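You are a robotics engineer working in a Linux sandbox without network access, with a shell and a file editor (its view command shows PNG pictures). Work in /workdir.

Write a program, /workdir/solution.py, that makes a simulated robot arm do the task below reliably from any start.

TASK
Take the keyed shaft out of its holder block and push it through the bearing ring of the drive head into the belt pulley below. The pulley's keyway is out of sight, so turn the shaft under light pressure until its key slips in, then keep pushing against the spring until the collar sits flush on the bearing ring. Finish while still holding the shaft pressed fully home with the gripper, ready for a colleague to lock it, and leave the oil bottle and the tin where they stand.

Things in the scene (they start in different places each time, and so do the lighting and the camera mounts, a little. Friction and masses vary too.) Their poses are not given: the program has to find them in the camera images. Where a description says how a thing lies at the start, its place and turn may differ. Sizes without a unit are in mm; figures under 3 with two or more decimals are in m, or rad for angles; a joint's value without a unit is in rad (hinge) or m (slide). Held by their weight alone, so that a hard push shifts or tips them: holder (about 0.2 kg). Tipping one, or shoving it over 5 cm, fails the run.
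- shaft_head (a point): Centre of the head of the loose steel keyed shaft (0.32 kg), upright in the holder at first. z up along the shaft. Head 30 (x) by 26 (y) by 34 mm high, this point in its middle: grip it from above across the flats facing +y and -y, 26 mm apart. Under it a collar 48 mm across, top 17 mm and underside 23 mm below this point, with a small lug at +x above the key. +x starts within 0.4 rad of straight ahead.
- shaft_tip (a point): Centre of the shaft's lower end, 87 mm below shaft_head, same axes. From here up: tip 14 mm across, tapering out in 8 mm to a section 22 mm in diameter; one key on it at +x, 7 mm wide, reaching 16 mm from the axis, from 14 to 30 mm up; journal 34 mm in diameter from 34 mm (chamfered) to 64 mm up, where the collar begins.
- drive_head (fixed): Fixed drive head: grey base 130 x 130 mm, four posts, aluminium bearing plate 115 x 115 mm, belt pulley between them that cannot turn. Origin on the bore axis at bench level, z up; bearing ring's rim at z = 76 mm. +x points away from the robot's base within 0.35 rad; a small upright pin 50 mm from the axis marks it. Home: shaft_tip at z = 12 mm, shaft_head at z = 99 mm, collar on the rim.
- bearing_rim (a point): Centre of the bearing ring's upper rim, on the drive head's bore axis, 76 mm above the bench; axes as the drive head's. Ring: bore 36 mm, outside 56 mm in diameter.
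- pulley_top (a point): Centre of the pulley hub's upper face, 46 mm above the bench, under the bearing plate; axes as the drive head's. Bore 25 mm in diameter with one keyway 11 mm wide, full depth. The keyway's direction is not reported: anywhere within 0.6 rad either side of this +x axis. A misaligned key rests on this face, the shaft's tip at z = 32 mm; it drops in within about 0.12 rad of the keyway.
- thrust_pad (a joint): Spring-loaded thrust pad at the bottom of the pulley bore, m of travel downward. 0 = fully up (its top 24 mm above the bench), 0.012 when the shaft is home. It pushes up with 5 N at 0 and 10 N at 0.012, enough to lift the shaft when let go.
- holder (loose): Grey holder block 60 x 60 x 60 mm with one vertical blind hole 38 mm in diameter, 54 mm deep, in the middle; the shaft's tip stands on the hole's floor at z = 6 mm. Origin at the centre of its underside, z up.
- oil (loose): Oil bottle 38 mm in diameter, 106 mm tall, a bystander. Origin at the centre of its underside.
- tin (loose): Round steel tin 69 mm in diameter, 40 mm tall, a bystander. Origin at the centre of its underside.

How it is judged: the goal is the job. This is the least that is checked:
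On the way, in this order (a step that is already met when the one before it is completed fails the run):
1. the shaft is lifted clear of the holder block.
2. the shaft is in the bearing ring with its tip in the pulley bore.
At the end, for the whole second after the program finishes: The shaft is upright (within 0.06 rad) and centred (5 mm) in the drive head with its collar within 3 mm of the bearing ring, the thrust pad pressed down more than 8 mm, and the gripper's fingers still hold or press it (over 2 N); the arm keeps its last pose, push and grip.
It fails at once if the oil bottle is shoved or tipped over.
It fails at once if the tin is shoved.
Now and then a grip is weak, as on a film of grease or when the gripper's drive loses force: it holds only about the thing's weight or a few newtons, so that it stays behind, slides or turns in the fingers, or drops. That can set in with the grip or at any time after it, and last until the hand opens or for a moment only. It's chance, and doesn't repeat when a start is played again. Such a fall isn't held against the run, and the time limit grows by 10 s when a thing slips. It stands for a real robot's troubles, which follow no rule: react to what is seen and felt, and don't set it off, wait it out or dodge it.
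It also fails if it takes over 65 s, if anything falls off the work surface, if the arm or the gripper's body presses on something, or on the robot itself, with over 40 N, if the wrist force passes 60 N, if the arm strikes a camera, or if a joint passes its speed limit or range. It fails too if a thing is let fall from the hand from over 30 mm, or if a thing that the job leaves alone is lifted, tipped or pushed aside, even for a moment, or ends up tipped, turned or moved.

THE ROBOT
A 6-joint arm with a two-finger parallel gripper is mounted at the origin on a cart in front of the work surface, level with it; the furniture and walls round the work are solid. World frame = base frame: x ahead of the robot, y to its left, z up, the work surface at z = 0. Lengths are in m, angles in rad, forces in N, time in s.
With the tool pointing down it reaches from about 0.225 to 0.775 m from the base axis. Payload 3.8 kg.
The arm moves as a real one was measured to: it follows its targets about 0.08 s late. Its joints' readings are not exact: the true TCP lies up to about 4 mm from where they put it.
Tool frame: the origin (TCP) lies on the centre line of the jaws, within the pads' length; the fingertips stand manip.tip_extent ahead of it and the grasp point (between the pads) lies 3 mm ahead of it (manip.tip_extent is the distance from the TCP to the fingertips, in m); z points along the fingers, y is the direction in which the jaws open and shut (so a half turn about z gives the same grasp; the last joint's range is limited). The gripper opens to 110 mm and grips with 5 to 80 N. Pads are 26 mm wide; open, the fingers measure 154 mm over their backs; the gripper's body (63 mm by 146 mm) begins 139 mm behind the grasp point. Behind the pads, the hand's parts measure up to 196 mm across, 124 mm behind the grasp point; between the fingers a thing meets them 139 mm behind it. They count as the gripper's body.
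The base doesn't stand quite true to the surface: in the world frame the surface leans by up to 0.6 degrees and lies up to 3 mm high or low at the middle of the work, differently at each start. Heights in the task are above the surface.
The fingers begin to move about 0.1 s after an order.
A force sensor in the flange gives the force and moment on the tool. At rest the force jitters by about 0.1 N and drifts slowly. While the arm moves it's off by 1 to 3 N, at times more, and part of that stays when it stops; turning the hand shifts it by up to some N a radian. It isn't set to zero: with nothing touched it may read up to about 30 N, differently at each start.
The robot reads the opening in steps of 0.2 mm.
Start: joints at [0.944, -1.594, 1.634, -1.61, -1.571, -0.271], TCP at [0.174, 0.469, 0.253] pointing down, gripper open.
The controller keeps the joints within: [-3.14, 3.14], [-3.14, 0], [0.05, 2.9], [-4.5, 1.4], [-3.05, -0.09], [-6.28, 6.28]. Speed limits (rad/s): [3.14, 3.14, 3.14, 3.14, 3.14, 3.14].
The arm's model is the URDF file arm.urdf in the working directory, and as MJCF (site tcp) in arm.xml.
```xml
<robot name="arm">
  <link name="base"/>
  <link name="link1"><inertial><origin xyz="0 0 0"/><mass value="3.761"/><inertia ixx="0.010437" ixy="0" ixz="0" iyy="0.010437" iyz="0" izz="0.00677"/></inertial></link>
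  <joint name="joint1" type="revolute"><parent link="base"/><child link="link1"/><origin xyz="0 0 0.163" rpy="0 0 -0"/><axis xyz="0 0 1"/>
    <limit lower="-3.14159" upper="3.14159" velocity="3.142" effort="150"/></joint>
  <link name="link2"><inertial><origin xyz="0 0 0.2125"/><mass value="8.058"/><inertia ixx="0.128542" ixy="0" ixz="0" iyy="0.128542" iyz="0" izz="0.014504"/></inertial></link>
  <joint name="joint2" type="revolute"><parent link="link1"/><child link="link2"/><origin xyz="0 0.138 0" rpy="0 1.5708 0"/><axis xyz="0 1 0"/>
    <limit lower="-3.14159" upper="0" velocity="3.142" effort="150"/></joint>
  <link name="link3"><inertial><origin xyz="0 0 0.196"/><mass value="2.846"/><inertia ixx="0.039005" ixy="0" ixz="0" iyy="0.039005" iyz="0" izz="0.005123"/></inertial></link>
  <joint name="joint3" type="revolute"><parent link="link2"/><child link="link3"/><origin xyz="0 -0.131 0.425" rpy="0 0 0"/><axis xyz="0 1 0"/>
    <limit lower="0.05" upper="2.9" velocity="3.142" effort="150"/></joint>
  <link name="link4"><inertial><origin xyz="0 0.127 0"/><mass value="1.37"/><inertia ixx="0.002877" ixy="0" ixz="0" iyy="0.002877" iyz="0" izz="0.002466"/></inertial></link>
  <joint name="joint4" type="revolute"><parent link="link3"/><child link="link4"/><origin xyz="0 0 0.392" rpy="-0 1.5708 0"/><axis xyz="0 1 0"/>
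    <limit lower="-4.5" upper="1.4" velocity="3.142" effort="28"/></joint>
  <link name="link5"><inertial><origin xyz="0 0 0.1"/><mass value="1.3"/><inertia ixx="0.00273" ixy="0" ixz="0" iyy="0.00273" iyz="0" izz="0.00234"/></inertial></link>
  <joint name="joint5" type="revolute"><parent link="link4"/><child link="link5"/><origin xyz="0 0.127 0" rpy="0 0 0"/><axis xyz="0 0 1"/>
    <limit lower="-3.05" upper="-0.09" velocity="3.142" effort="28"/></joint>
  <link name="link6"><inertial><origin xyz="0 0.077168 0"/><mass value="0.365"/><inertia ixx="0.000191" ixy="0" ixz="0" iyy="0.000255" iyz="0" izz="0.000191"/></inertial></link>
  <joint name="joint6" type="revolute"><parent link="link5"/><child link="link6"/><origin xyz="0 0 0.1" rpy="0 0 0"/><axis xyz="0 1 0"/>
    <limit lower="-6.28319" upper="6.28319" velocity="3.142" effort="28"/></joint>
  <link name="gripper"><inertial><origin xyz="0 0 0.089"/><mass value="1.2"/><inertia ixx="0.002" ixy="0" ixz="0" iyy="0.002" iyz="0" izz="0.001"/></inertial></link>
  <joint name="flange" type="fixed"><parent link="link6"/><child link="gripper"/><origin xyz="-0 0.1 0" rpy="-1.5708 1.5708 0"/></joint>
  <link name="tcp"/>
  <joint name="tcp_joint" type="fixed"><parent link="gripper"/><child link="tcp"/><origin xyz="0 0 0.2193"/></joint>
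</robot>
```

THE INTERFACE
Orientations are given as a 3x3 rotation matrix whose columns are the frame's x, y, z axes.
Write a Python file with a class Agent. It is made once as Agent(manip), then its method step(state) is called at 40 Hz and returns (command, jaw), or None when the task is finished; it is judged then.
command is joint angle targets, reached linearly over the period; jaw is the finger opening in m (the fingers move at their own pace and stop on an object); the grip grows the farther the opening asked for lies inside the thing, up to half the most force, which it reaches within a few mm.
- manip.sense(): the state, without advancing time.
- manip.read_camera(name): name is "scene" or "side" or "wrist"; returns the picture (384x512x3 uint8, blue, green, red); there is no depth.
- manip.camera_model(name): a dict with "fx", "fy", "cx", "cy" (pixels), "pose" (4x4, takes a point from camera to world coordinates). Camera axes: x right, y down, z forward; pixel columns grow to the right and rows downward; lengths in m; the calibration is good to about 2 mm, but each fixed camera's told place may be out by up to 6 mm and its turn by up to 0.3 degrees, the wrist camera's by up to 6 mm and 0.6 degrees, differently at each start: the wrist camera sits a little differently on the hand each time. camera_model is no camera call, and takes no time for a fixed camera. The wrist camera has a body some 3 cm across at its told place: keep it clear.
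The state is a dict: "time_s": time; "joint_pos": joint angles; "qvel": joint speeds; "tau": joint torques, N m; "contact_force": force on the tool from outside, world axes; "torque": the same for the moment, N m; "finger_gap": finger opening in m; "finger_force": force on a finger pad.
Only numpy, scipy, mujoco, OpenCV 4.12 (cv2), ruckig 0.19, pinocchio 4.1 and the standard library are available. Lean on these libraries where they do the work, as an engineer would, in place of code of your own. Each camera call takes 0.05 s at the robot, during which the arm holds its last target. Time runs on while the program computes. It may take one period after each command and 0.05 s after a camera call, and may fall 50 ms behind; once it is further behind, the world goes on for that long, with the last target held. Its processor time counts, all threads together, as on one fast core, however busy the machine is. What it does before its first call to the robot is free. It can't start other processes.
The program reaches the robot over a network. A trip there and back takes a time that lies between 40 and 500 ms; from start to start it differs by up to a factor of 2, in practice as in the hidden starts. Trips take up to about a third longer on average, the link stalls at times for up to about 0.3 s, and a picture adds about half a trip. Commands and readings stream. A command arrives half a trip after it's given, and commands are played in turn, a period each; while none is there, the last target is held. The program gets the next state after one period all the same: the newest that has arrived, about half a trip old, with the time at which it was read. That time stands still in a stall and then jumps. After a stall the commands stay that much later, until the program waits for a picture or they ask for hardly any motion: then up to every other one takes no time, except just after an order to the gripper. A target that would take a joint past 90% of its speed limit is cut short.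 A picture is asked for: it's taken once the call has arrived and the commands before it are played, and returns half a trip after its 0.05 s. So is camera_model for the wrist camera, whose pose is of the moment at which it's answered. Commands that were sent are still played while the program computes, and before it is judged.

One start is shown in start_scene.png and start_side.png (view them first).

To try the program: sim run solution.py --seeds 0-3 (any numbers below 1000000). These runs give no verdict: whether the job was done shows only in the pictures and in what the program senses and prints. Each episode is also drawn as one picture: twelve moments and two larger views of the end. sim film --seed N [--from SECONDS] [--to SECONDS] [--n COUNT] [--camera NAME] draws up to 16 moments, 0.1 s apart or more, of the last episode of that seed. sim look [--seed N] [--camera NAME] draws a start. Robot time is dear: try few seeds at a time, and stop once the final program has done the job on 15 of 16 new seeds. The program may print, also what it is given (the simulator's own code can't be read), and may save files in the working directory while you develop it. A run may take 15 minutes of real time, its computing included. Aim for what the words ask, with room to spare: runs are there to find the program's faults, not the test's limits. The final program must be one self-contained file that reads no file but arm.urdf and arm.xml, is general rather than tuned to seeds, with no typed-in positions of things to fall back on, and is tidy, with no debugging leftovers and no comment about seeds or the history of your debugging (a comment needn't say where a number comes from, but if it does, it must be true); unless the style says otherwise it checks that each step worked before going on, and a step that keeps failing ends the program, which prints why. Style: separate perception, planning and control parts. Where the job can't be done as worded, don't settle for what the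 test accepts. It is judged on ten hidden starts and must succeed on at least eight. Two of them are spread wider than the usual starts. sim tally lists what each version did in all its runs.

View /workdir/start_scene.png

View /workdir/start_side.png

```bash
cd /workdir; ls -la; cat arm.xml; sim --help; nproc; python -V
```

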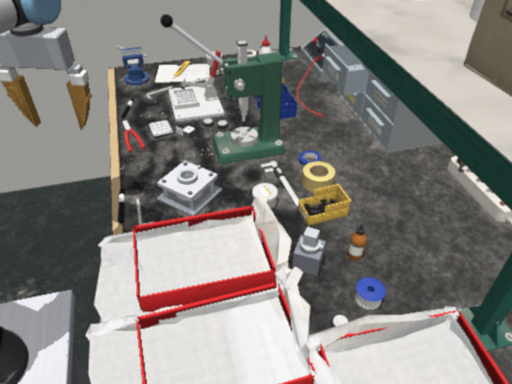

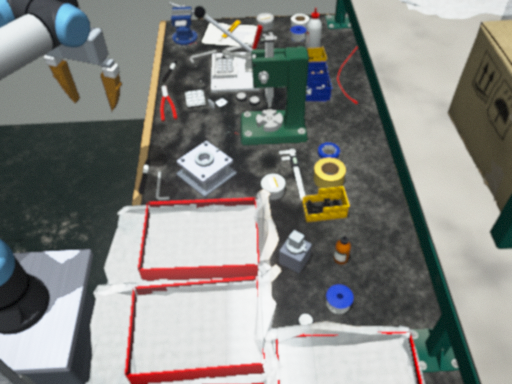

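```text
total 628
drwxr-xr-x  3 agent agent   4096 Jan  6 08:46 .
drwxr-xr-x 23 root  root    4096 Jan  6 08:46 ..
-rw-r--r--  1 agent agent   2853 Jan  1  1970 arm.urdf
-rw-r--r--  1 agent agent   1907 Jan  1  1970 arm.xml
drwxr-xr-x  2 agent agent   4096 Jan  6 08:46 pics
-rw-r--r--  1 agent agent 314147 Jan  1  1970 start_scene.png
-rw-r--r--  1 agent agent 305397 Jan  1  1970 start_side.png
<mujoco model="arm">
  <compiler angle="radian" eulerseq="XYZ"/>
  <worldbody>
    <body name="link1" pos="0 0 0.163" euler="0 0 -0">
      <joint name="joint1" axis="0 0 1" range="-3.14159 3.14159" armature="2.93"/>
      <inertial pos="0 0 0" mass="3.761" fullinertia="0.010437 0.010437 0.00677 0 0 0"/>
      <body name="link2" pos="0 0.138 0" euler="0 1.5708 0">
        <joint name="joint2" axis="0 1 0" range="-3.14159 0" armature="2.94"/>
        <inertial pos="0 0 0.2125" mass="8.058" fullinertia="0.128542 0.128542 0.014504 0 0 0"/>
        <body name="link3" pos="0 -0.131 0.425" euler="0 0 0">
          <joint name="joint3" axis="0 1 0" range="0.05 2.9" armature="2.6"/>
          <inertial pos="0 0 0.196" mass="2.846" fullinertia="0.039005 0.039005 0.005123 0 0 0"/>
          <body name="link4" pos="0 0 0.392" euler="-0 1.5708 0">
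            <joint name="joint4" axis="0 1 0" range="-4.5 1.4" armature="0.307"/>
            <inertial pos="0 0.127 0" mass="1.37" fullinertia="0.002877 0.002877 0.002466 0 0 0"/>
            <body name="link5" pos="0 0.127 0" euler="0 0 0">
              <joint name="joint5" axis="0 0 1" range="-3.05 -0.09" armature="0.302"/>
              <inertial pos="0 0 0.1" mass="1.3" fullinertia="0.00273 0.00273 0.00234 0 0 0"/>
              <body name="link6" pos="0 0 0.1" euler="0 0 0">
                <joint name="joint6" axis="0 1 0" range="-6.28319 6.28319" armature="0.292"/>
                <inertial pos="0 0.077168 0" mass="0.365" fullinertia="0.000191 0.000255 0.000191 0 0 0"/>
                <body name="gripper" pos="-0 0.1 0" euler="-1.5708 1.5708 0">
                  <inertial pos="0 0 0.089" mass="1.2" diaginertia="0.002 0.002 0.001"/>
                  <site name="tcp" pos="0 0 0.2193"/>
                </body>
              </body>
            </body>
          </body>
        </body>
      </body>
    </body>
  </worldbody>
</mujoco>usage: sim [-h] {run,look,film,tally} ...

positional arguments:
  {run,look,film,tally}

options:
  -h, --help            show this help message and exit
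4
Python 3.13.15
```

```bash
cd /workdir; sim run --help; sim look --help; sim film --help; for s in 1 2 3 4 5 6; do sim look --seed $s; done; sim look --seed 1 --camera wrist; ls pics
```

```text
usage: sim run [-h] [--seeds SEEDS] [--film] program

positional arguments:
  program

options:
  -h, --help     show this help message and exit
  --seeds SEEDS
  --film
usage: sim look [-h] [--seed SEED] [--camera CAMERA]

options:
  -h, --help       show this help message and exit
  --seed SEED
  --camera CAMERA
usage: sim film [-h] [--seed SEED] [--from START] [--to STOP] [--n N]
                [--camera CAMERA]

options:
  -h, --help       show this help message and exit
  --seed SEED
  --from START
  --to STOP
  --n N
  --camera CAMERA
picture: /workdir/pics/look_1.png
picture: /workdir/pics/look_2.png
picture: /workdir/pics/look_3.png
picture: /workdir/pics/look_4.png
picture: /workdir/pics/look_5.png
picture: /workdir/pics/look_6.png
picture: /workdir/pics/look_7.png
look_1.png
look_2.png
look_3.png
look_4.png
look_5.png
look_6.png
look_7.png
```

```bash
cd /workdir; python -c "
import cv2,numpy as np
ims=[cv2.imread(f'pics/look_{i}.png') for i in range(1,8)]
print([i.shape for i in ims])
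cv2.imwrite('/tmp/a.png',np.vstack([np.hstack(ims[0:3]),np.hstack(ims[3:6])]))
"
```

View /tmp/a.png

View /workdir/pics/look_7.png

```text
[(384, 512, 3), (384, 512, 3), (384, 512, 3), (384, 512, 3), (384, 512, 3), (384, 512, 3), (384, 512, 3)]
```

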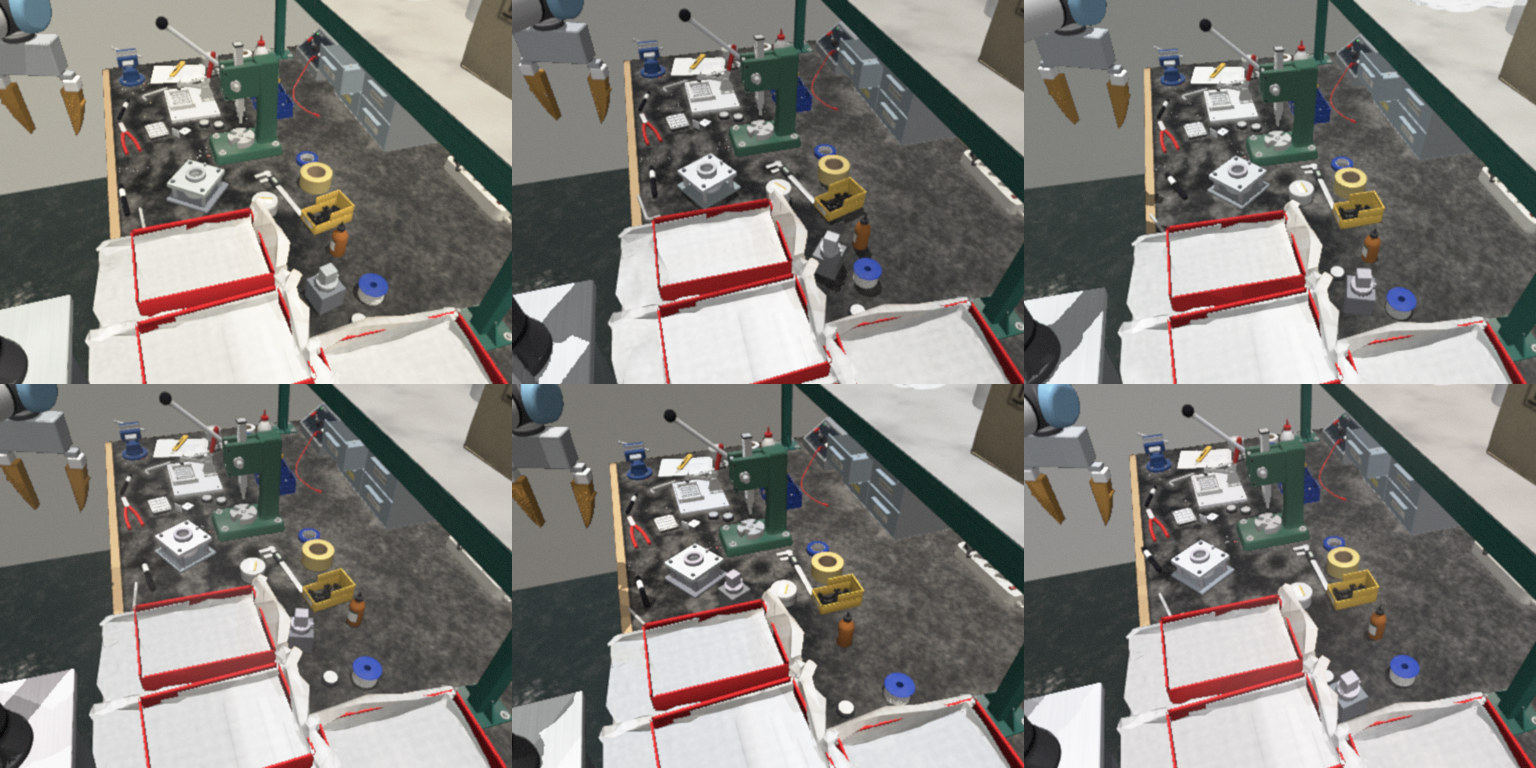

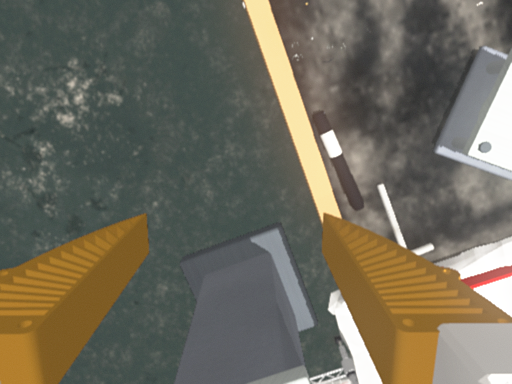

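```bash
cd /workdir; mkdir -p dev; cat > dev/probe.py <<'E'
import numpy as np, cv2, time, pickle
np.set_printoptions(precision=4,suppress=True,linewidth=150)
class Agent:
    def __init__(s,m):
        s.m=m
        print([a for a in dir(m) if not a.startswith('_')], m.tip_extent)
        print(m.sense())
        for n in ['scene','side','wrist']:
            print(n,m.camera_model(n), m.sense()['time_s'])
            im=m.read_camera(n); print(m.sense()['time_s'])
        s.k=0
    def step(s,st):
        s.k+=1
        print(st['time_s'],st['joint_pos'],st['contact_force'],st['torque'])
        if s.k>5: return None
        return st['joint_pos'],0.11
E
sim run dev/probe.py --seeds 1; for s in $(seq 7 30); do sim look --seed $s --camera side; done | tail -1; python -c "
import cv2,numpy as np
ims=[cv2.imread(f'pics/look_{i}.png')[90:384,100:460] for i in range(8,32)]
cv2.imwrite('/tmp/a.png',np.vstack([np.hstack(ims[i:i+4]) for i in range(0,12,4)]))
cv2.imwrite('/tmp/b.png',np.vstack([np.hstack(ims[i:i+4]) for i in range(12,24,4)]))
"; ls pics
```

```text
seed 1: ran (2.07 s)
  peaks (forces smoothed over 0.04 s; joint_speed as a share of its limit): {'wrist_N': 0.03, 'joint_speed': 0.0}
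  printed:
    ['Unreachable', 'camera_model', 'read_camera', 'sense', 'tip_extent'] 0.022
    {'time_s': 0.0, 'joint_pos': array([ 0.9437, -1.5943,  1.6338, -1.6103, -1.5708, -0.2713]), 'qvel': array([-0.0004,  0.0002, -0.0016, -0.0001,  0.0014,  0.0014]), 'tau': array([ -0.1935, -23.1641, -24.5692,  -2.8863,   0.0429,   0.0448]), 'contact_force': array([ 0.6429, -5.6102, -2.3489]), 'torque': array([ 0.0078, -0.0231,  0.0673]), 'finger_force': 0.0, 'finger_gap': 0.110484}
    scene {'fx': 437.78513301341405, 'fy': 437.78513301341405, 'cx': 258.6118707916162, 'cy': 204.72057779690095, 'pose': array([[ 0.9623, -0.1916,  0.193 ,  0.4107],
           [-0.2718, -0.6535,  0.7064, -0.5246],
           [-0.0092, -0.7323, -0.681 ,  0.8196],
           [ 0.    ,  0.    ,  0.    ,  1.    ]])} 0.0
    0.125
    side {'fx': 489.37809359516586, 'fy': 489.37809359516586, 'cx': 259.86630961123393, 'cy': 191.98342903417526, 'pose': array([[ 0.9991, -0.0405,  0.0116,  0.5755],
           [-0.039 , -0.7846,  0.6188, -0.6081],
           [-0.0159, -0.6187, -0.7854,  1.11  ],
           [ 0.    ,  0.    ,  0.    ,  1.    ]])} 0.125
    0.3
    wrist {'fx': 367.8686826131492, 'fy': 367.8686826131492, 'cx': 253.43537660068142, 'cy': 189.90377572249855, 'pose': array([[ 0.9373, -0.3389, -0.0814,  0.2098],
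           [-0.3485, -0.911 , -0.2203,  0.5388],
           [ 0.0005,  0.2349, -0.972 ,  0.4514],
           [ 0.    ,  0.    ,  0.    ,  1.    ]])} 0.375
    0.5583
    0.5583 [ 0.9437 -1.5943  1.6338 -1.6103 -1.5708 -0.2713] [ 0.5798 -5.4    -2.1052] [ 0.0076 -0.0232  0.053 ]
    0.5833 [ 0.9437 -1.5943  1.6338 -1.6103 -1.5708 -0.2713] [ 0.5915 -5.5739 -2.4287] [ 0.006  -0.0274  0.0594]
    0.6083 [ 0.9437 -1.5943  1.6338 -1.6103 -1.5708 -0.2713] [ 0.632  -5.5377 -2.7378] [ 0.0013 -0.0284  0.0576]
    0.6333 [ 0.9437 -1.5943  1.6338 -1.6103 -1.5708 -0.2713] [ 0.5564 -5.4162 -2.4794] [ 0.0003 -0.0255  0.0624]
    0.6583 [ 0.9437 -1.5943  1.6338 -1.6103 -1.5708 -0.2713] [ 0.7966 -5.6394 -2.5269] [ 0.0042 -0.0279  0.065 ]
    0.675 [ 0.9437 -1.5943  1.6338 -1.6103 -1.5708 -0.2713] [ 0.4129 -5.57   -2.4665] [-0.0009 -0.0327  0.0705]
seed 1 drawn, picture: /workdir/pics/film_1_1.png
1 run
picture: /workdir/pics/look_31.png
film_1_1.png
look_1.png
look_10.png
look_11.png
look_12.png
look_13.png
look_14.png
look_15.png
look_16.png
look_17.png
look_18.png
look_19.png
look_2.png
look_20.png
look_21.png
look_22.png
look_23.png
look_24.png
look_25.png
look_26.png
look_27.png
look_28.png
look_29.png
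look_3.png
look_30.png
look_31.png
look_4.png
look_5.png
look_6.png
look_7.png
look_8.png
look_9.png
```

View /tmp/a.png

View /tmp/b.png

View /workdir/pics/film_1_1.png

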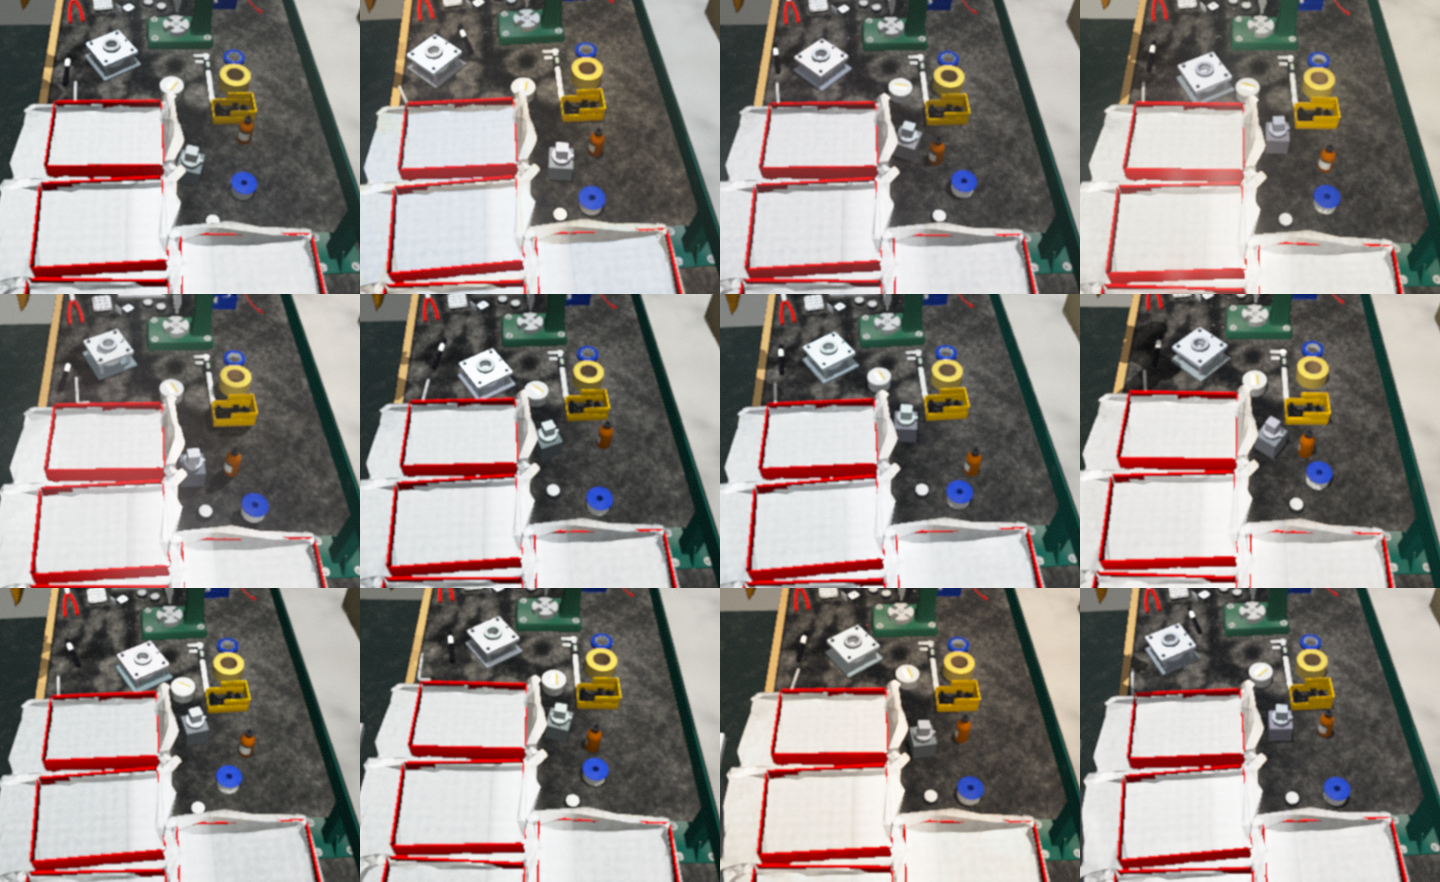

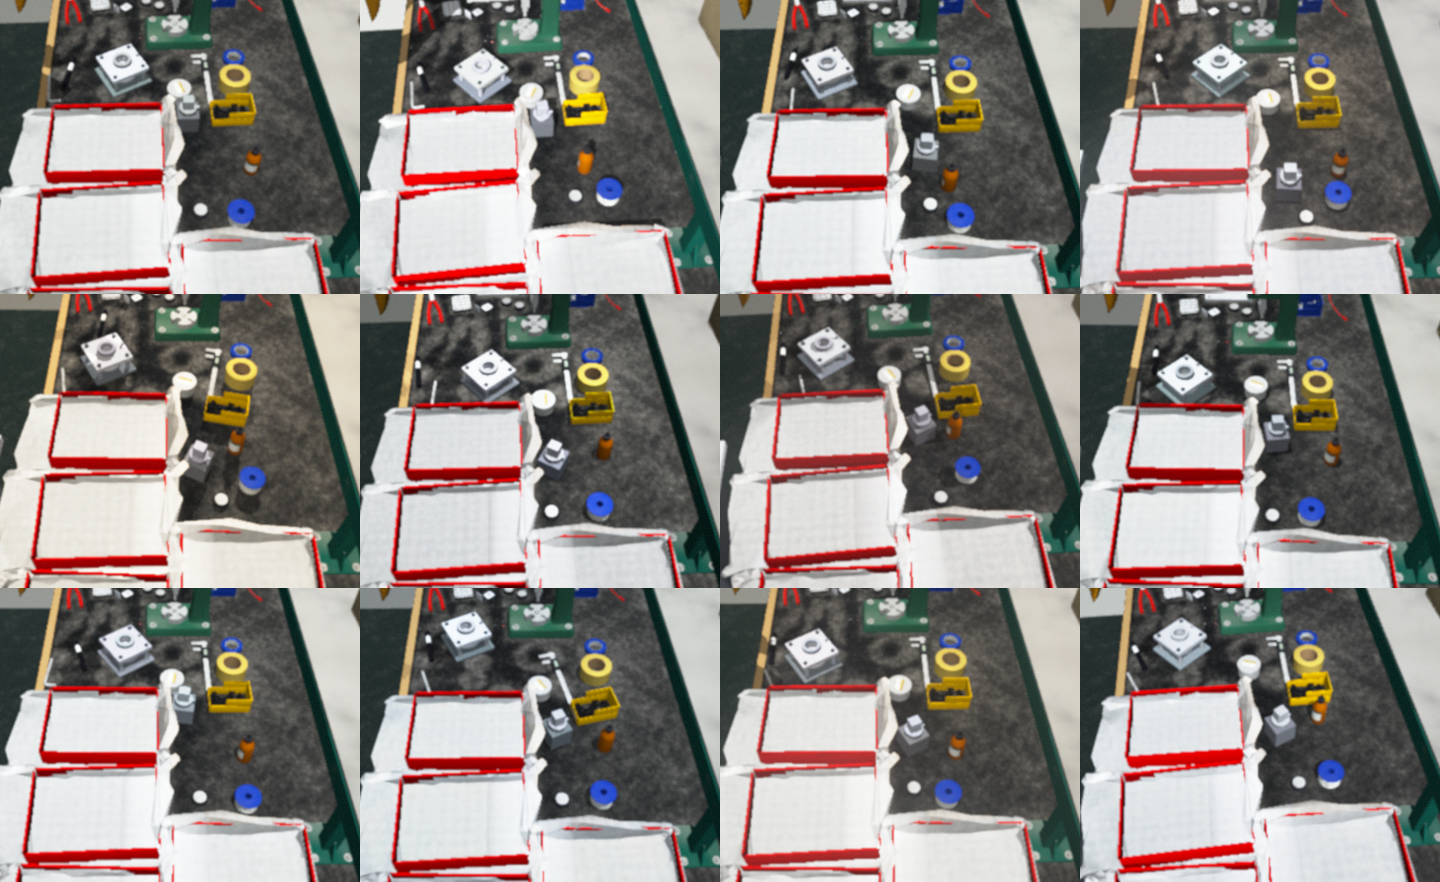

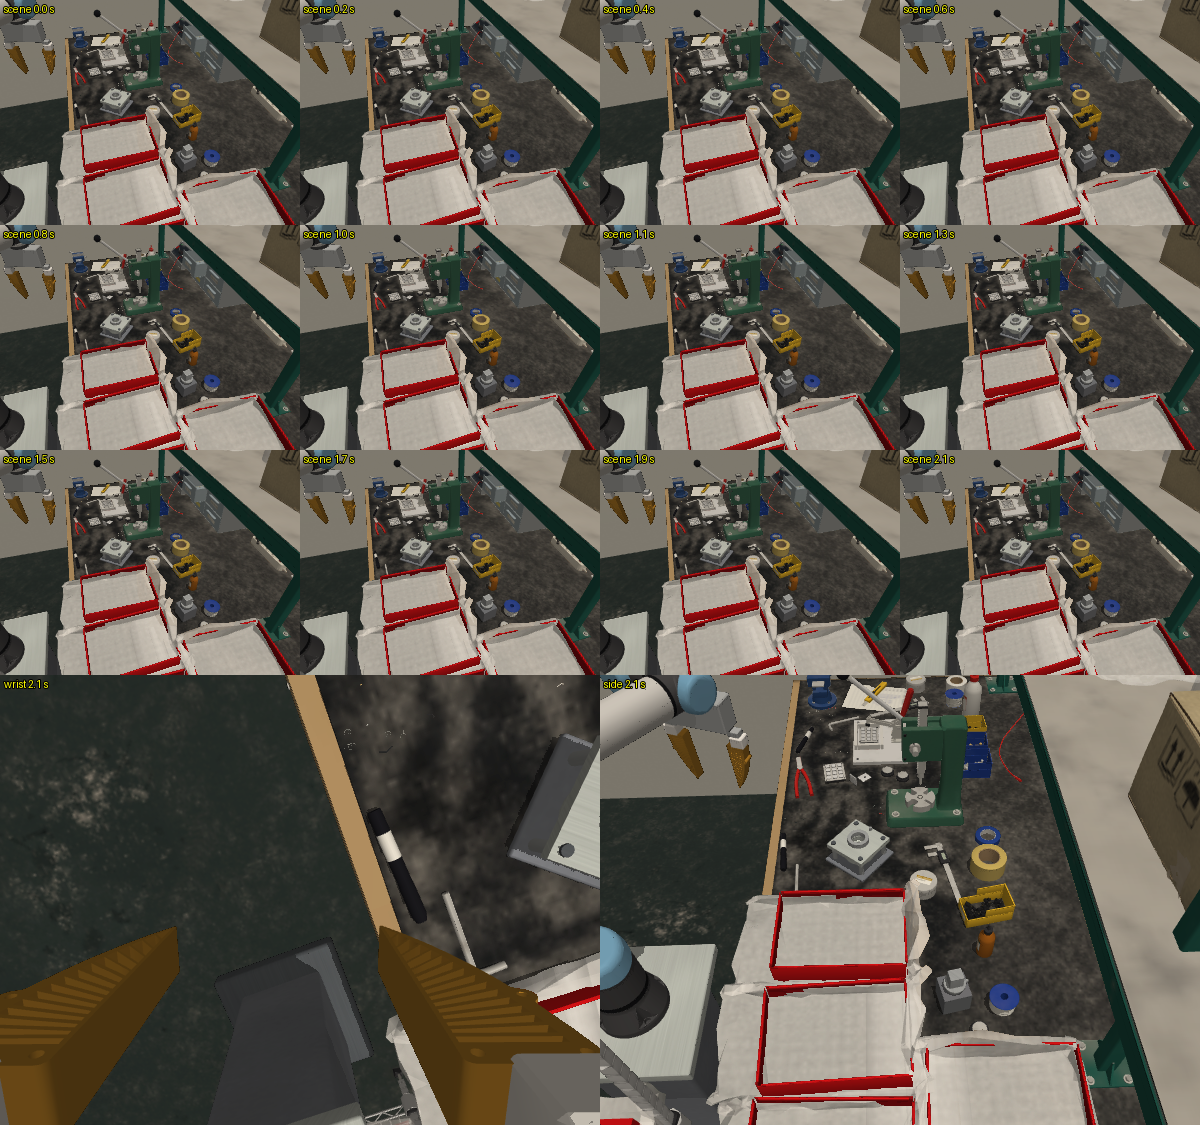

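```bash
cd /workdir; sim look --seed 1 --camera side; cat > /tmp/t.py <<'E'
import numpy as np,cv2,mujoco
np.set_printoptions(precision=4,suppress=True)
S=dict(f=437.785,c=(258.6,204.7),T=np.array([[0.9623,-0.1916,0.193,0.4107],[-0.2718,-0.6535,0.7064,-0.5246],[-0.0092,-0.7323,-0.681,0.8196]]))
D=dict(f=489.378,c=(259.87,191.98),T=np.array([[0.9991,-0.0405,0.0116,0.5755],[-0.039,-0.7846,0.6188,-0.6081],[-0.0159,-0.6187,-0.7854,1.11]]))
def ray(C,p): return C['T'][:,3],C['T'][:,:3]@np.array([(p[0]-C['c'][0])/C['f'],(p[1]-C['c'][1])/C['f'],1])
def tri(a,b):
    o1,d1=ray(S,a);o2,d2=ray(D,b);t=np.linalg.lstsq(np.c_[d1,-d2],o2-o1,rcond=None)[0];return o1+t[0]*d1,o2+t[1]*d2
def onz(C,p,z):
    o,d=ray(C,p);return o+d*(z-o[2])/d[2]
print(onz(S,(197,173),.076),onz(S,(328,268),.11),onz(S,(340,228),.1),onz(S,(264,200),.04))
m=mujoco.MjModel.from_xml_path('arm.xml');d=mujoco.MjData(m);d.qpos[:]=[0.9437,-1.5943,1.6338,-1.6103,-1.5708,-0.2713];mujoco.mj_forward(m,d)
T=np.eye(4);T[:3,:3]=d.site_xmat[0].reshape(3,3);T[:3,3]=d.site_xpos[0];print(T)
W=np.array([[0.9373,-0.3389,-0.0814,0.2098],[-0.3485,-0.911,-0.2203,0.5388],[0.0005,0.2349,-0.972,0.4514],[0,0,0,1]])
print(np.linalg.inv(T)@W)
a=cv2.imread('pics/look_1.png');b=cv2.imread('pics/look_32.png')
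cv2.imwrite('/tmp/a.png',cv2.resize(np.hstack([a[:,80:400],b[:,100:420]]),None,fx=2.5,fy=2.5,interpolation=cv2.INTER_CUBIC))
E
python /tmp/t.py
```

View /tmp/a.png

```text
picture: /workdir/pics/look_32.png
[0.4955 0.4151 0.076 ] [ 0.6968 -0.0126  0.11  ] [0.7714 0.0947 0.1   ] [0.6503 0.2976 0.04  ]
[[-0.3483 -0.9374 -0.      0.1742]
 [-0.9374  0.3483 -0.      0.4687]
 [ 0.      0.     -1.      0.2531]
 [ 0.      0.      0.      1.    ]]
[[ 0.0002  0.972   0.2349 -0.0781]
 [-1.      0.0003 -0.0004 -0.009 ]
 [-0.0005 -0.2349  0.972  -0.1983]
 [ 0.      0.      0.      1.    ]]
```

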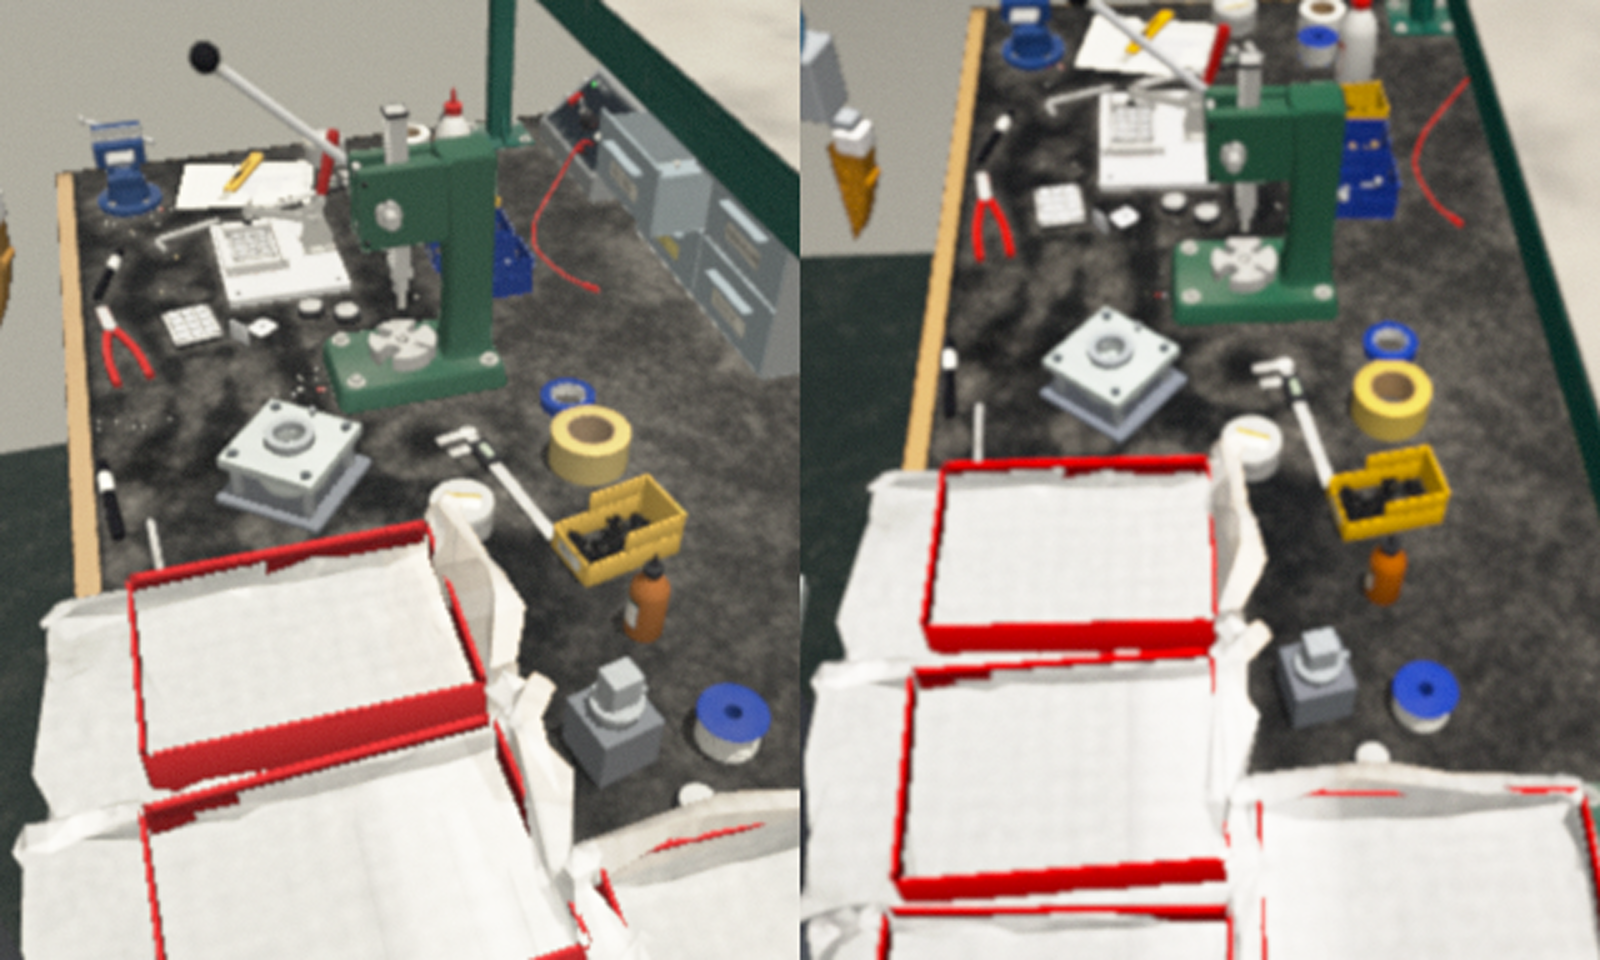

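```bash
cd /workdir; cat >> /tmp/t.py <<'E'
def t2(n,a,b): print(n,tri((a[0]/2.5+80,a[1]/2.5),((b[0]-800)/2.5+100,b[1]/2.5)))
t2('ram top',(396,108),(1250,55));t2('press corner',(355,170),(1210,100));t2('press base',(340,390),(1178,305))
t2('ball',(204,57),(1085,-8));t2('tray',(427,523),(1207,459));t2('tray2',(150,757),(927,625));t2('paper',(548,680),(1265,627));t2('paper',(524,605),(1265,555));t2('paper',(440,500),(1232,420))
t2('bolt',(306,474),(1116,388));t2('bolt',(346,426),(1168,348));t2('bolt',(233,451),(1057,355));t2('rim',(289,431),(1110,347));t2('head',(621,670),(1321,638))
E
python /tmp/t.py
```

```text
[0.4955 0.4151 0.076 ] [ 0.6968 -0.0126  0.11  ] [0.7714 0.0947 0.1   ] [0.6503 0.2976 0.04  ]
[[-0.3483 -0.9374 -0.      0.1742]
 [-0.9374  0.3483 -0.      0.4687]
 [ 0.      0.     -1.      0.2531]
 [ 0.      0.      0.      1.    ]]
[[ 0.0002  0.972   0.2349 -0.0781]
 [-1.      0.0003 -0.0004 -0.009 ]
 [-0.0005 -0.2349  0.972  -0.1983]
 [ 0.      0.      0.      1.    ]]
ram top (array([0.664 , 0.5844, 0.3455]), array([0.6649, 0.5839, 0.3448]))
press corner (array([0.6215, 0.6167, 0.2673]), array([0.6218, 0.6165, 0.2671]))
press base (array([0.5684, 0.5281, 0.0373]), array([0.575 , 0.5236, 0.0325]))
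ball (array([0.4777, 0.646 , 0.3971]), array([0.4873, 0.6434, 0.3913]))
tray (array([0.599 , 0.2385, 0.074 ]), array([0.6   , 0.2375, 0.0732]))
tray2 (array([0.3105, 0.049 , 0.0567]), array([0.3098, 0.0498, 0.0574]))
paper (array([0.6479, 0.0204, 0.074 ]), array([0.6478, 0.0207, 0.0742]))
paper (array([0.6533, 0.1011, 0.0824]), array([0.6534, 0.1009, 0.0823]))
paper (array([0.6392, 0.3383, 0.0074]), array([0.6336, 0.3449, 0.0128]))
bolt (array([0.4987, 0.3586, 0.0627]), array([0.4993, 0.3582, 0.0623]))
bolt (array([0.556 , 0.426 , 0.0631]), array([0.561 , 0.4223, 0.0594]))
bolt (array([0.4293, 0.4063, 0.0725]), array([0.4303, 0.4057, 0.0718]))
rim (array([0.491 , 0.4033, 0.0882]), array([0.4938, 0.4014, 0.0861]))
head (array([ 0.696 , -0.0157,  0.114 ]), array([ 0.6968, -0.0175,  0.1131]))
```

```bash
cd /workdir; cat >> /tmp/t.py <<'E'
def plane(C,a,b):
    o,d1=ray(C,a);_,d2=ray(C,b);n=np.cross(d1,d2);return n,n@o
a=cv2.imread('pics/look_1.png');b=cv2.imread('pics/look_32.png')
def edge(im,rows):
    out=[]
    for r in rows:
        g=(im[r,:,1].astype(int)-im[r,:,2]>15)&(im[r].max(1)<90)
        xs=np.where(g)[0]; xs=xs[xs>295]; print(r,xs.min(),xs.max()); out.append((xs.min(),r))
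    return out
edge(a,[10,20,100,140]);edge(b,[10,30,150,250,300])
for pa,pb in [(((305,10),(470,140)),((352,10),(437,250)))]:
    n1,c1=plane(S,*pa);n2,c2=plane(D,*pb)
    for y in (-.1,0,.3,.6): print(y,np.linalg.solve([n1,n2,[0,1,0]],[c1,c2,y]))
cv2.imwrite('/tmp/a.png',np.hstack([a,b]))
E
python /tmp/t.py | tail -14
```

View /tmp/a.png

```text
head (array([ 0.696 , -0.0157,  0.114 ]), array([ 0.6968, -0.0175,  0.1131]))
10 306 330
20 316 341
100 396 433
140 437 479
10 349 368
30 369 375
150 403 413
250 433 445
300 444 462
-0.1 [ 0.8529 -0.1     0.448 ]
0 [0.8509 0.     0.4435]
0.3 [0.8449 0.3    0.4299]
0.6 [0.8389 0.6    0.4163]
```

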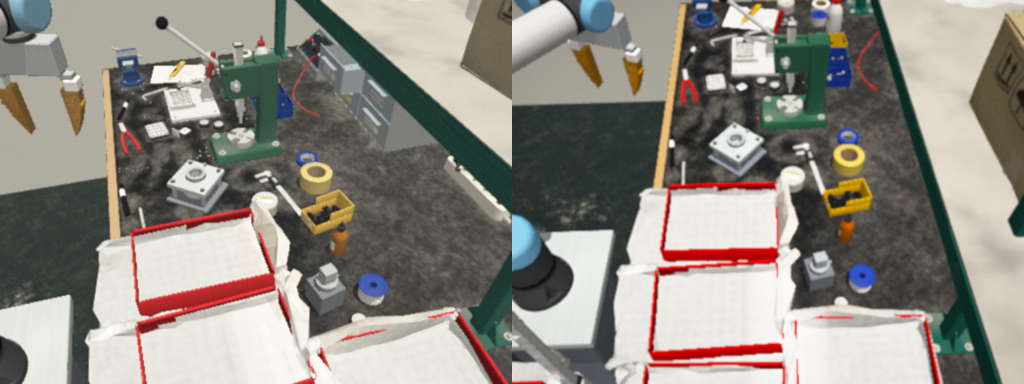

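```bash
cd /workdir; mkdir -p data; cat > dev/collect.py <<'E'
import numpy as np, cv2, pickle, mujoco
from scipy.spatial.transform import Rotation as Rot
np.set_printoptions(precision=4,suppress=True,linewidth=150)
M=mujoco.MjModel.from_xml_path('arm.xml');D=mujoco.MjData(M)
def fk(q):
    D.qpos[:]=q;mujoco.mj_kinematics(M,D);T=np.eye(4);T[:3,:3]=D.site_xmat[0].reshape(3,3);T[:3,3]=D.site_xpos[0];return T
def ik(p,yaw,q):
    R=Rot.from_euler('z',yaw).as_matrix()@np.diag([1,-1,-1.]);q=q.copy()
    for i in range(10):
        T=fk(q);e=np.r_[p-T[:3,3],Rot.from_matrix(R@T[:3,:3].T).as_rotvec()]
        if abs(e).max()<1e-7:break
        mujoco.mj_comPos(M,D);J=np.zeros((6,6));mujoco.mj_jacSite(M,D,J[:3],J[3:],0);q+=np.linalg.solve(J,e)
    return q
class Agent:
    def __init__(s,m):
        s.m=m;s.st=m.sense();s.q=s.st['joint_pos'].copy();T=fk(s.q);s.p=T[:3,3].copy();s.yaw=np.arctan2(T[1,0],T[0,0]);s.jaw=.11;s.g=s.run();s.out=[];s.log=[]
    def step(s,st):
        s.st=st;s.log.append((st,s.q.copy()))
        try: next(s.g)
        except StopIteration:
            pickle.dump((s.out,s.log),open('data/c1.pkl','wb'));return None
        return s.q,s.jaw
    def move(s,p,yaw,T):
        p0,y0=s.p.copy(),s.yaw;n=int(T*40)
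        for i in range(1,n+1):
            u=i/n;u=u**3*(10-15*u+6*u*u);s.p=p0+(np.array(p)-p0)*u;s.yaw=y0+(yaw-y0)*u;s.q=ik(s.p,s.yaw,s.q);yield
        for i in range(12):yield
    def pic(s,n='wrist'):
        im=s.m.read_camera(n);st=s.m.sense();c=s.m.camera_model(n);s.out.append(dict(name=n,im=im,st=st,cam=c,T=fk(st['joint_pos'])))
        if n=='wrist':print(st['time_s'],fk(st['joint_pos'])[:3,3]-s.p,(np.linalg.inv(fk(st['joint_pos']))@c['pose'])[:3,3],st['contact_force'],st['torque'])
    def run(s):
        s.pic('scene');s.pic('side');s.pic()
        a=np.arctan2(.41,.495)
        s.jaw=.08
        yield from s.move([.495,.41,.22],a-np.pi,1.5);s.pic()
        yield from s.move([.495,.41,.14],a-np.pi,.8);s.pic()
        yield from s.move([.495,.41,.14],a-np.pi/2,1.4);s.pic()
        yield from s.move([.495,.41,.14],a,1.4);s.pic()
        yield from s.move([.495,.41,.24],a,.8);s.pic()
        yield from s.move([.696,-.016,.24],0,1.8);s.pic()
        yield from s.move([.696,-.016,.15],0,.8);s.pic()
        yield from s.move([.696,-.016,.15],1,1.);s.pic()
E
sim run dev/collect.py --seeds 1; python -c "
import pickle,cv2,numpy as np
o,l=pickle.load(open('data/c1.pkl','rb'))
ims=[x['im'] for x in o[2:]]
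cv2.imwrite('/tmp/a.png',np.vstack([np.hstack(ims[i:i+3]) for i in (0,3,6)]))"
```

View /tmp/a.png

```text
seed 1: ran (15.87 s)
  peaks (forces smoothed over 0.04 s; joint_speed as a share of its limit): {'wrist_N': 3.79, 'joint_speed': 0.66}
  printed:
    0.4667 [-0. -0.  0.] [-0.0781 -0.009  -0.1983] [ 0.6245 -5.3647 -2.1827] [-0.0011 -0.0235  0.0634]
    2.525 [ 0. -0.  0.] [-0.0781 -0.009  -0.1983] [-2.8807 -6.3203 -3.0156] [-0.0094 -0.0182  0.0775]
    3.8833 [ 0. -0. -0.] [-0.0781 -0.009  -0.1983] [-1.4226 -5.8715 -2.6966] [-0.0084 -0.0266  0.0736]
    5.85 [ 0. -0. -0.] [-0.0781 -0.009  -0.1983] [ 3.093   0.6773 -1.6276] [0.0313 0.0041 0.0526]
    7.8167 [-0. -0. -0.] [-0.0781 -0.009  -0.1983] [-4.5185  6.4847 -1.5352] [0.0266 0.0532 0.1318]
    9.175 [-0.  0. -0.] [-0.0781 -0.009  -0.1983] [-4.0691  6.5182 -2.5382] [0.0186 0.0729 0.1277]
    11.5417 [ 0.  0. -0.] [-0.0781 -0.009  -0.1983] [ 0.1708  5.695  -2.3114] [0.0512 0.0518 0.0889]
    12.9 [ 0.  0. -0.] [-0.0781 -0.009  -0.1983] [ 0.1831  6.1959 -1.1065] [0.0436 0.0342 0.0971]
    14.45 [-0.  0. -0.] [-0.0781 -0.009  -0.1983] [-6.2372  6.1082 -1.5733] [0.0189 0.0699 0.1419]
seed 1 drawn, picture: /workdir/pics/film_2_1.png
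1 run
```

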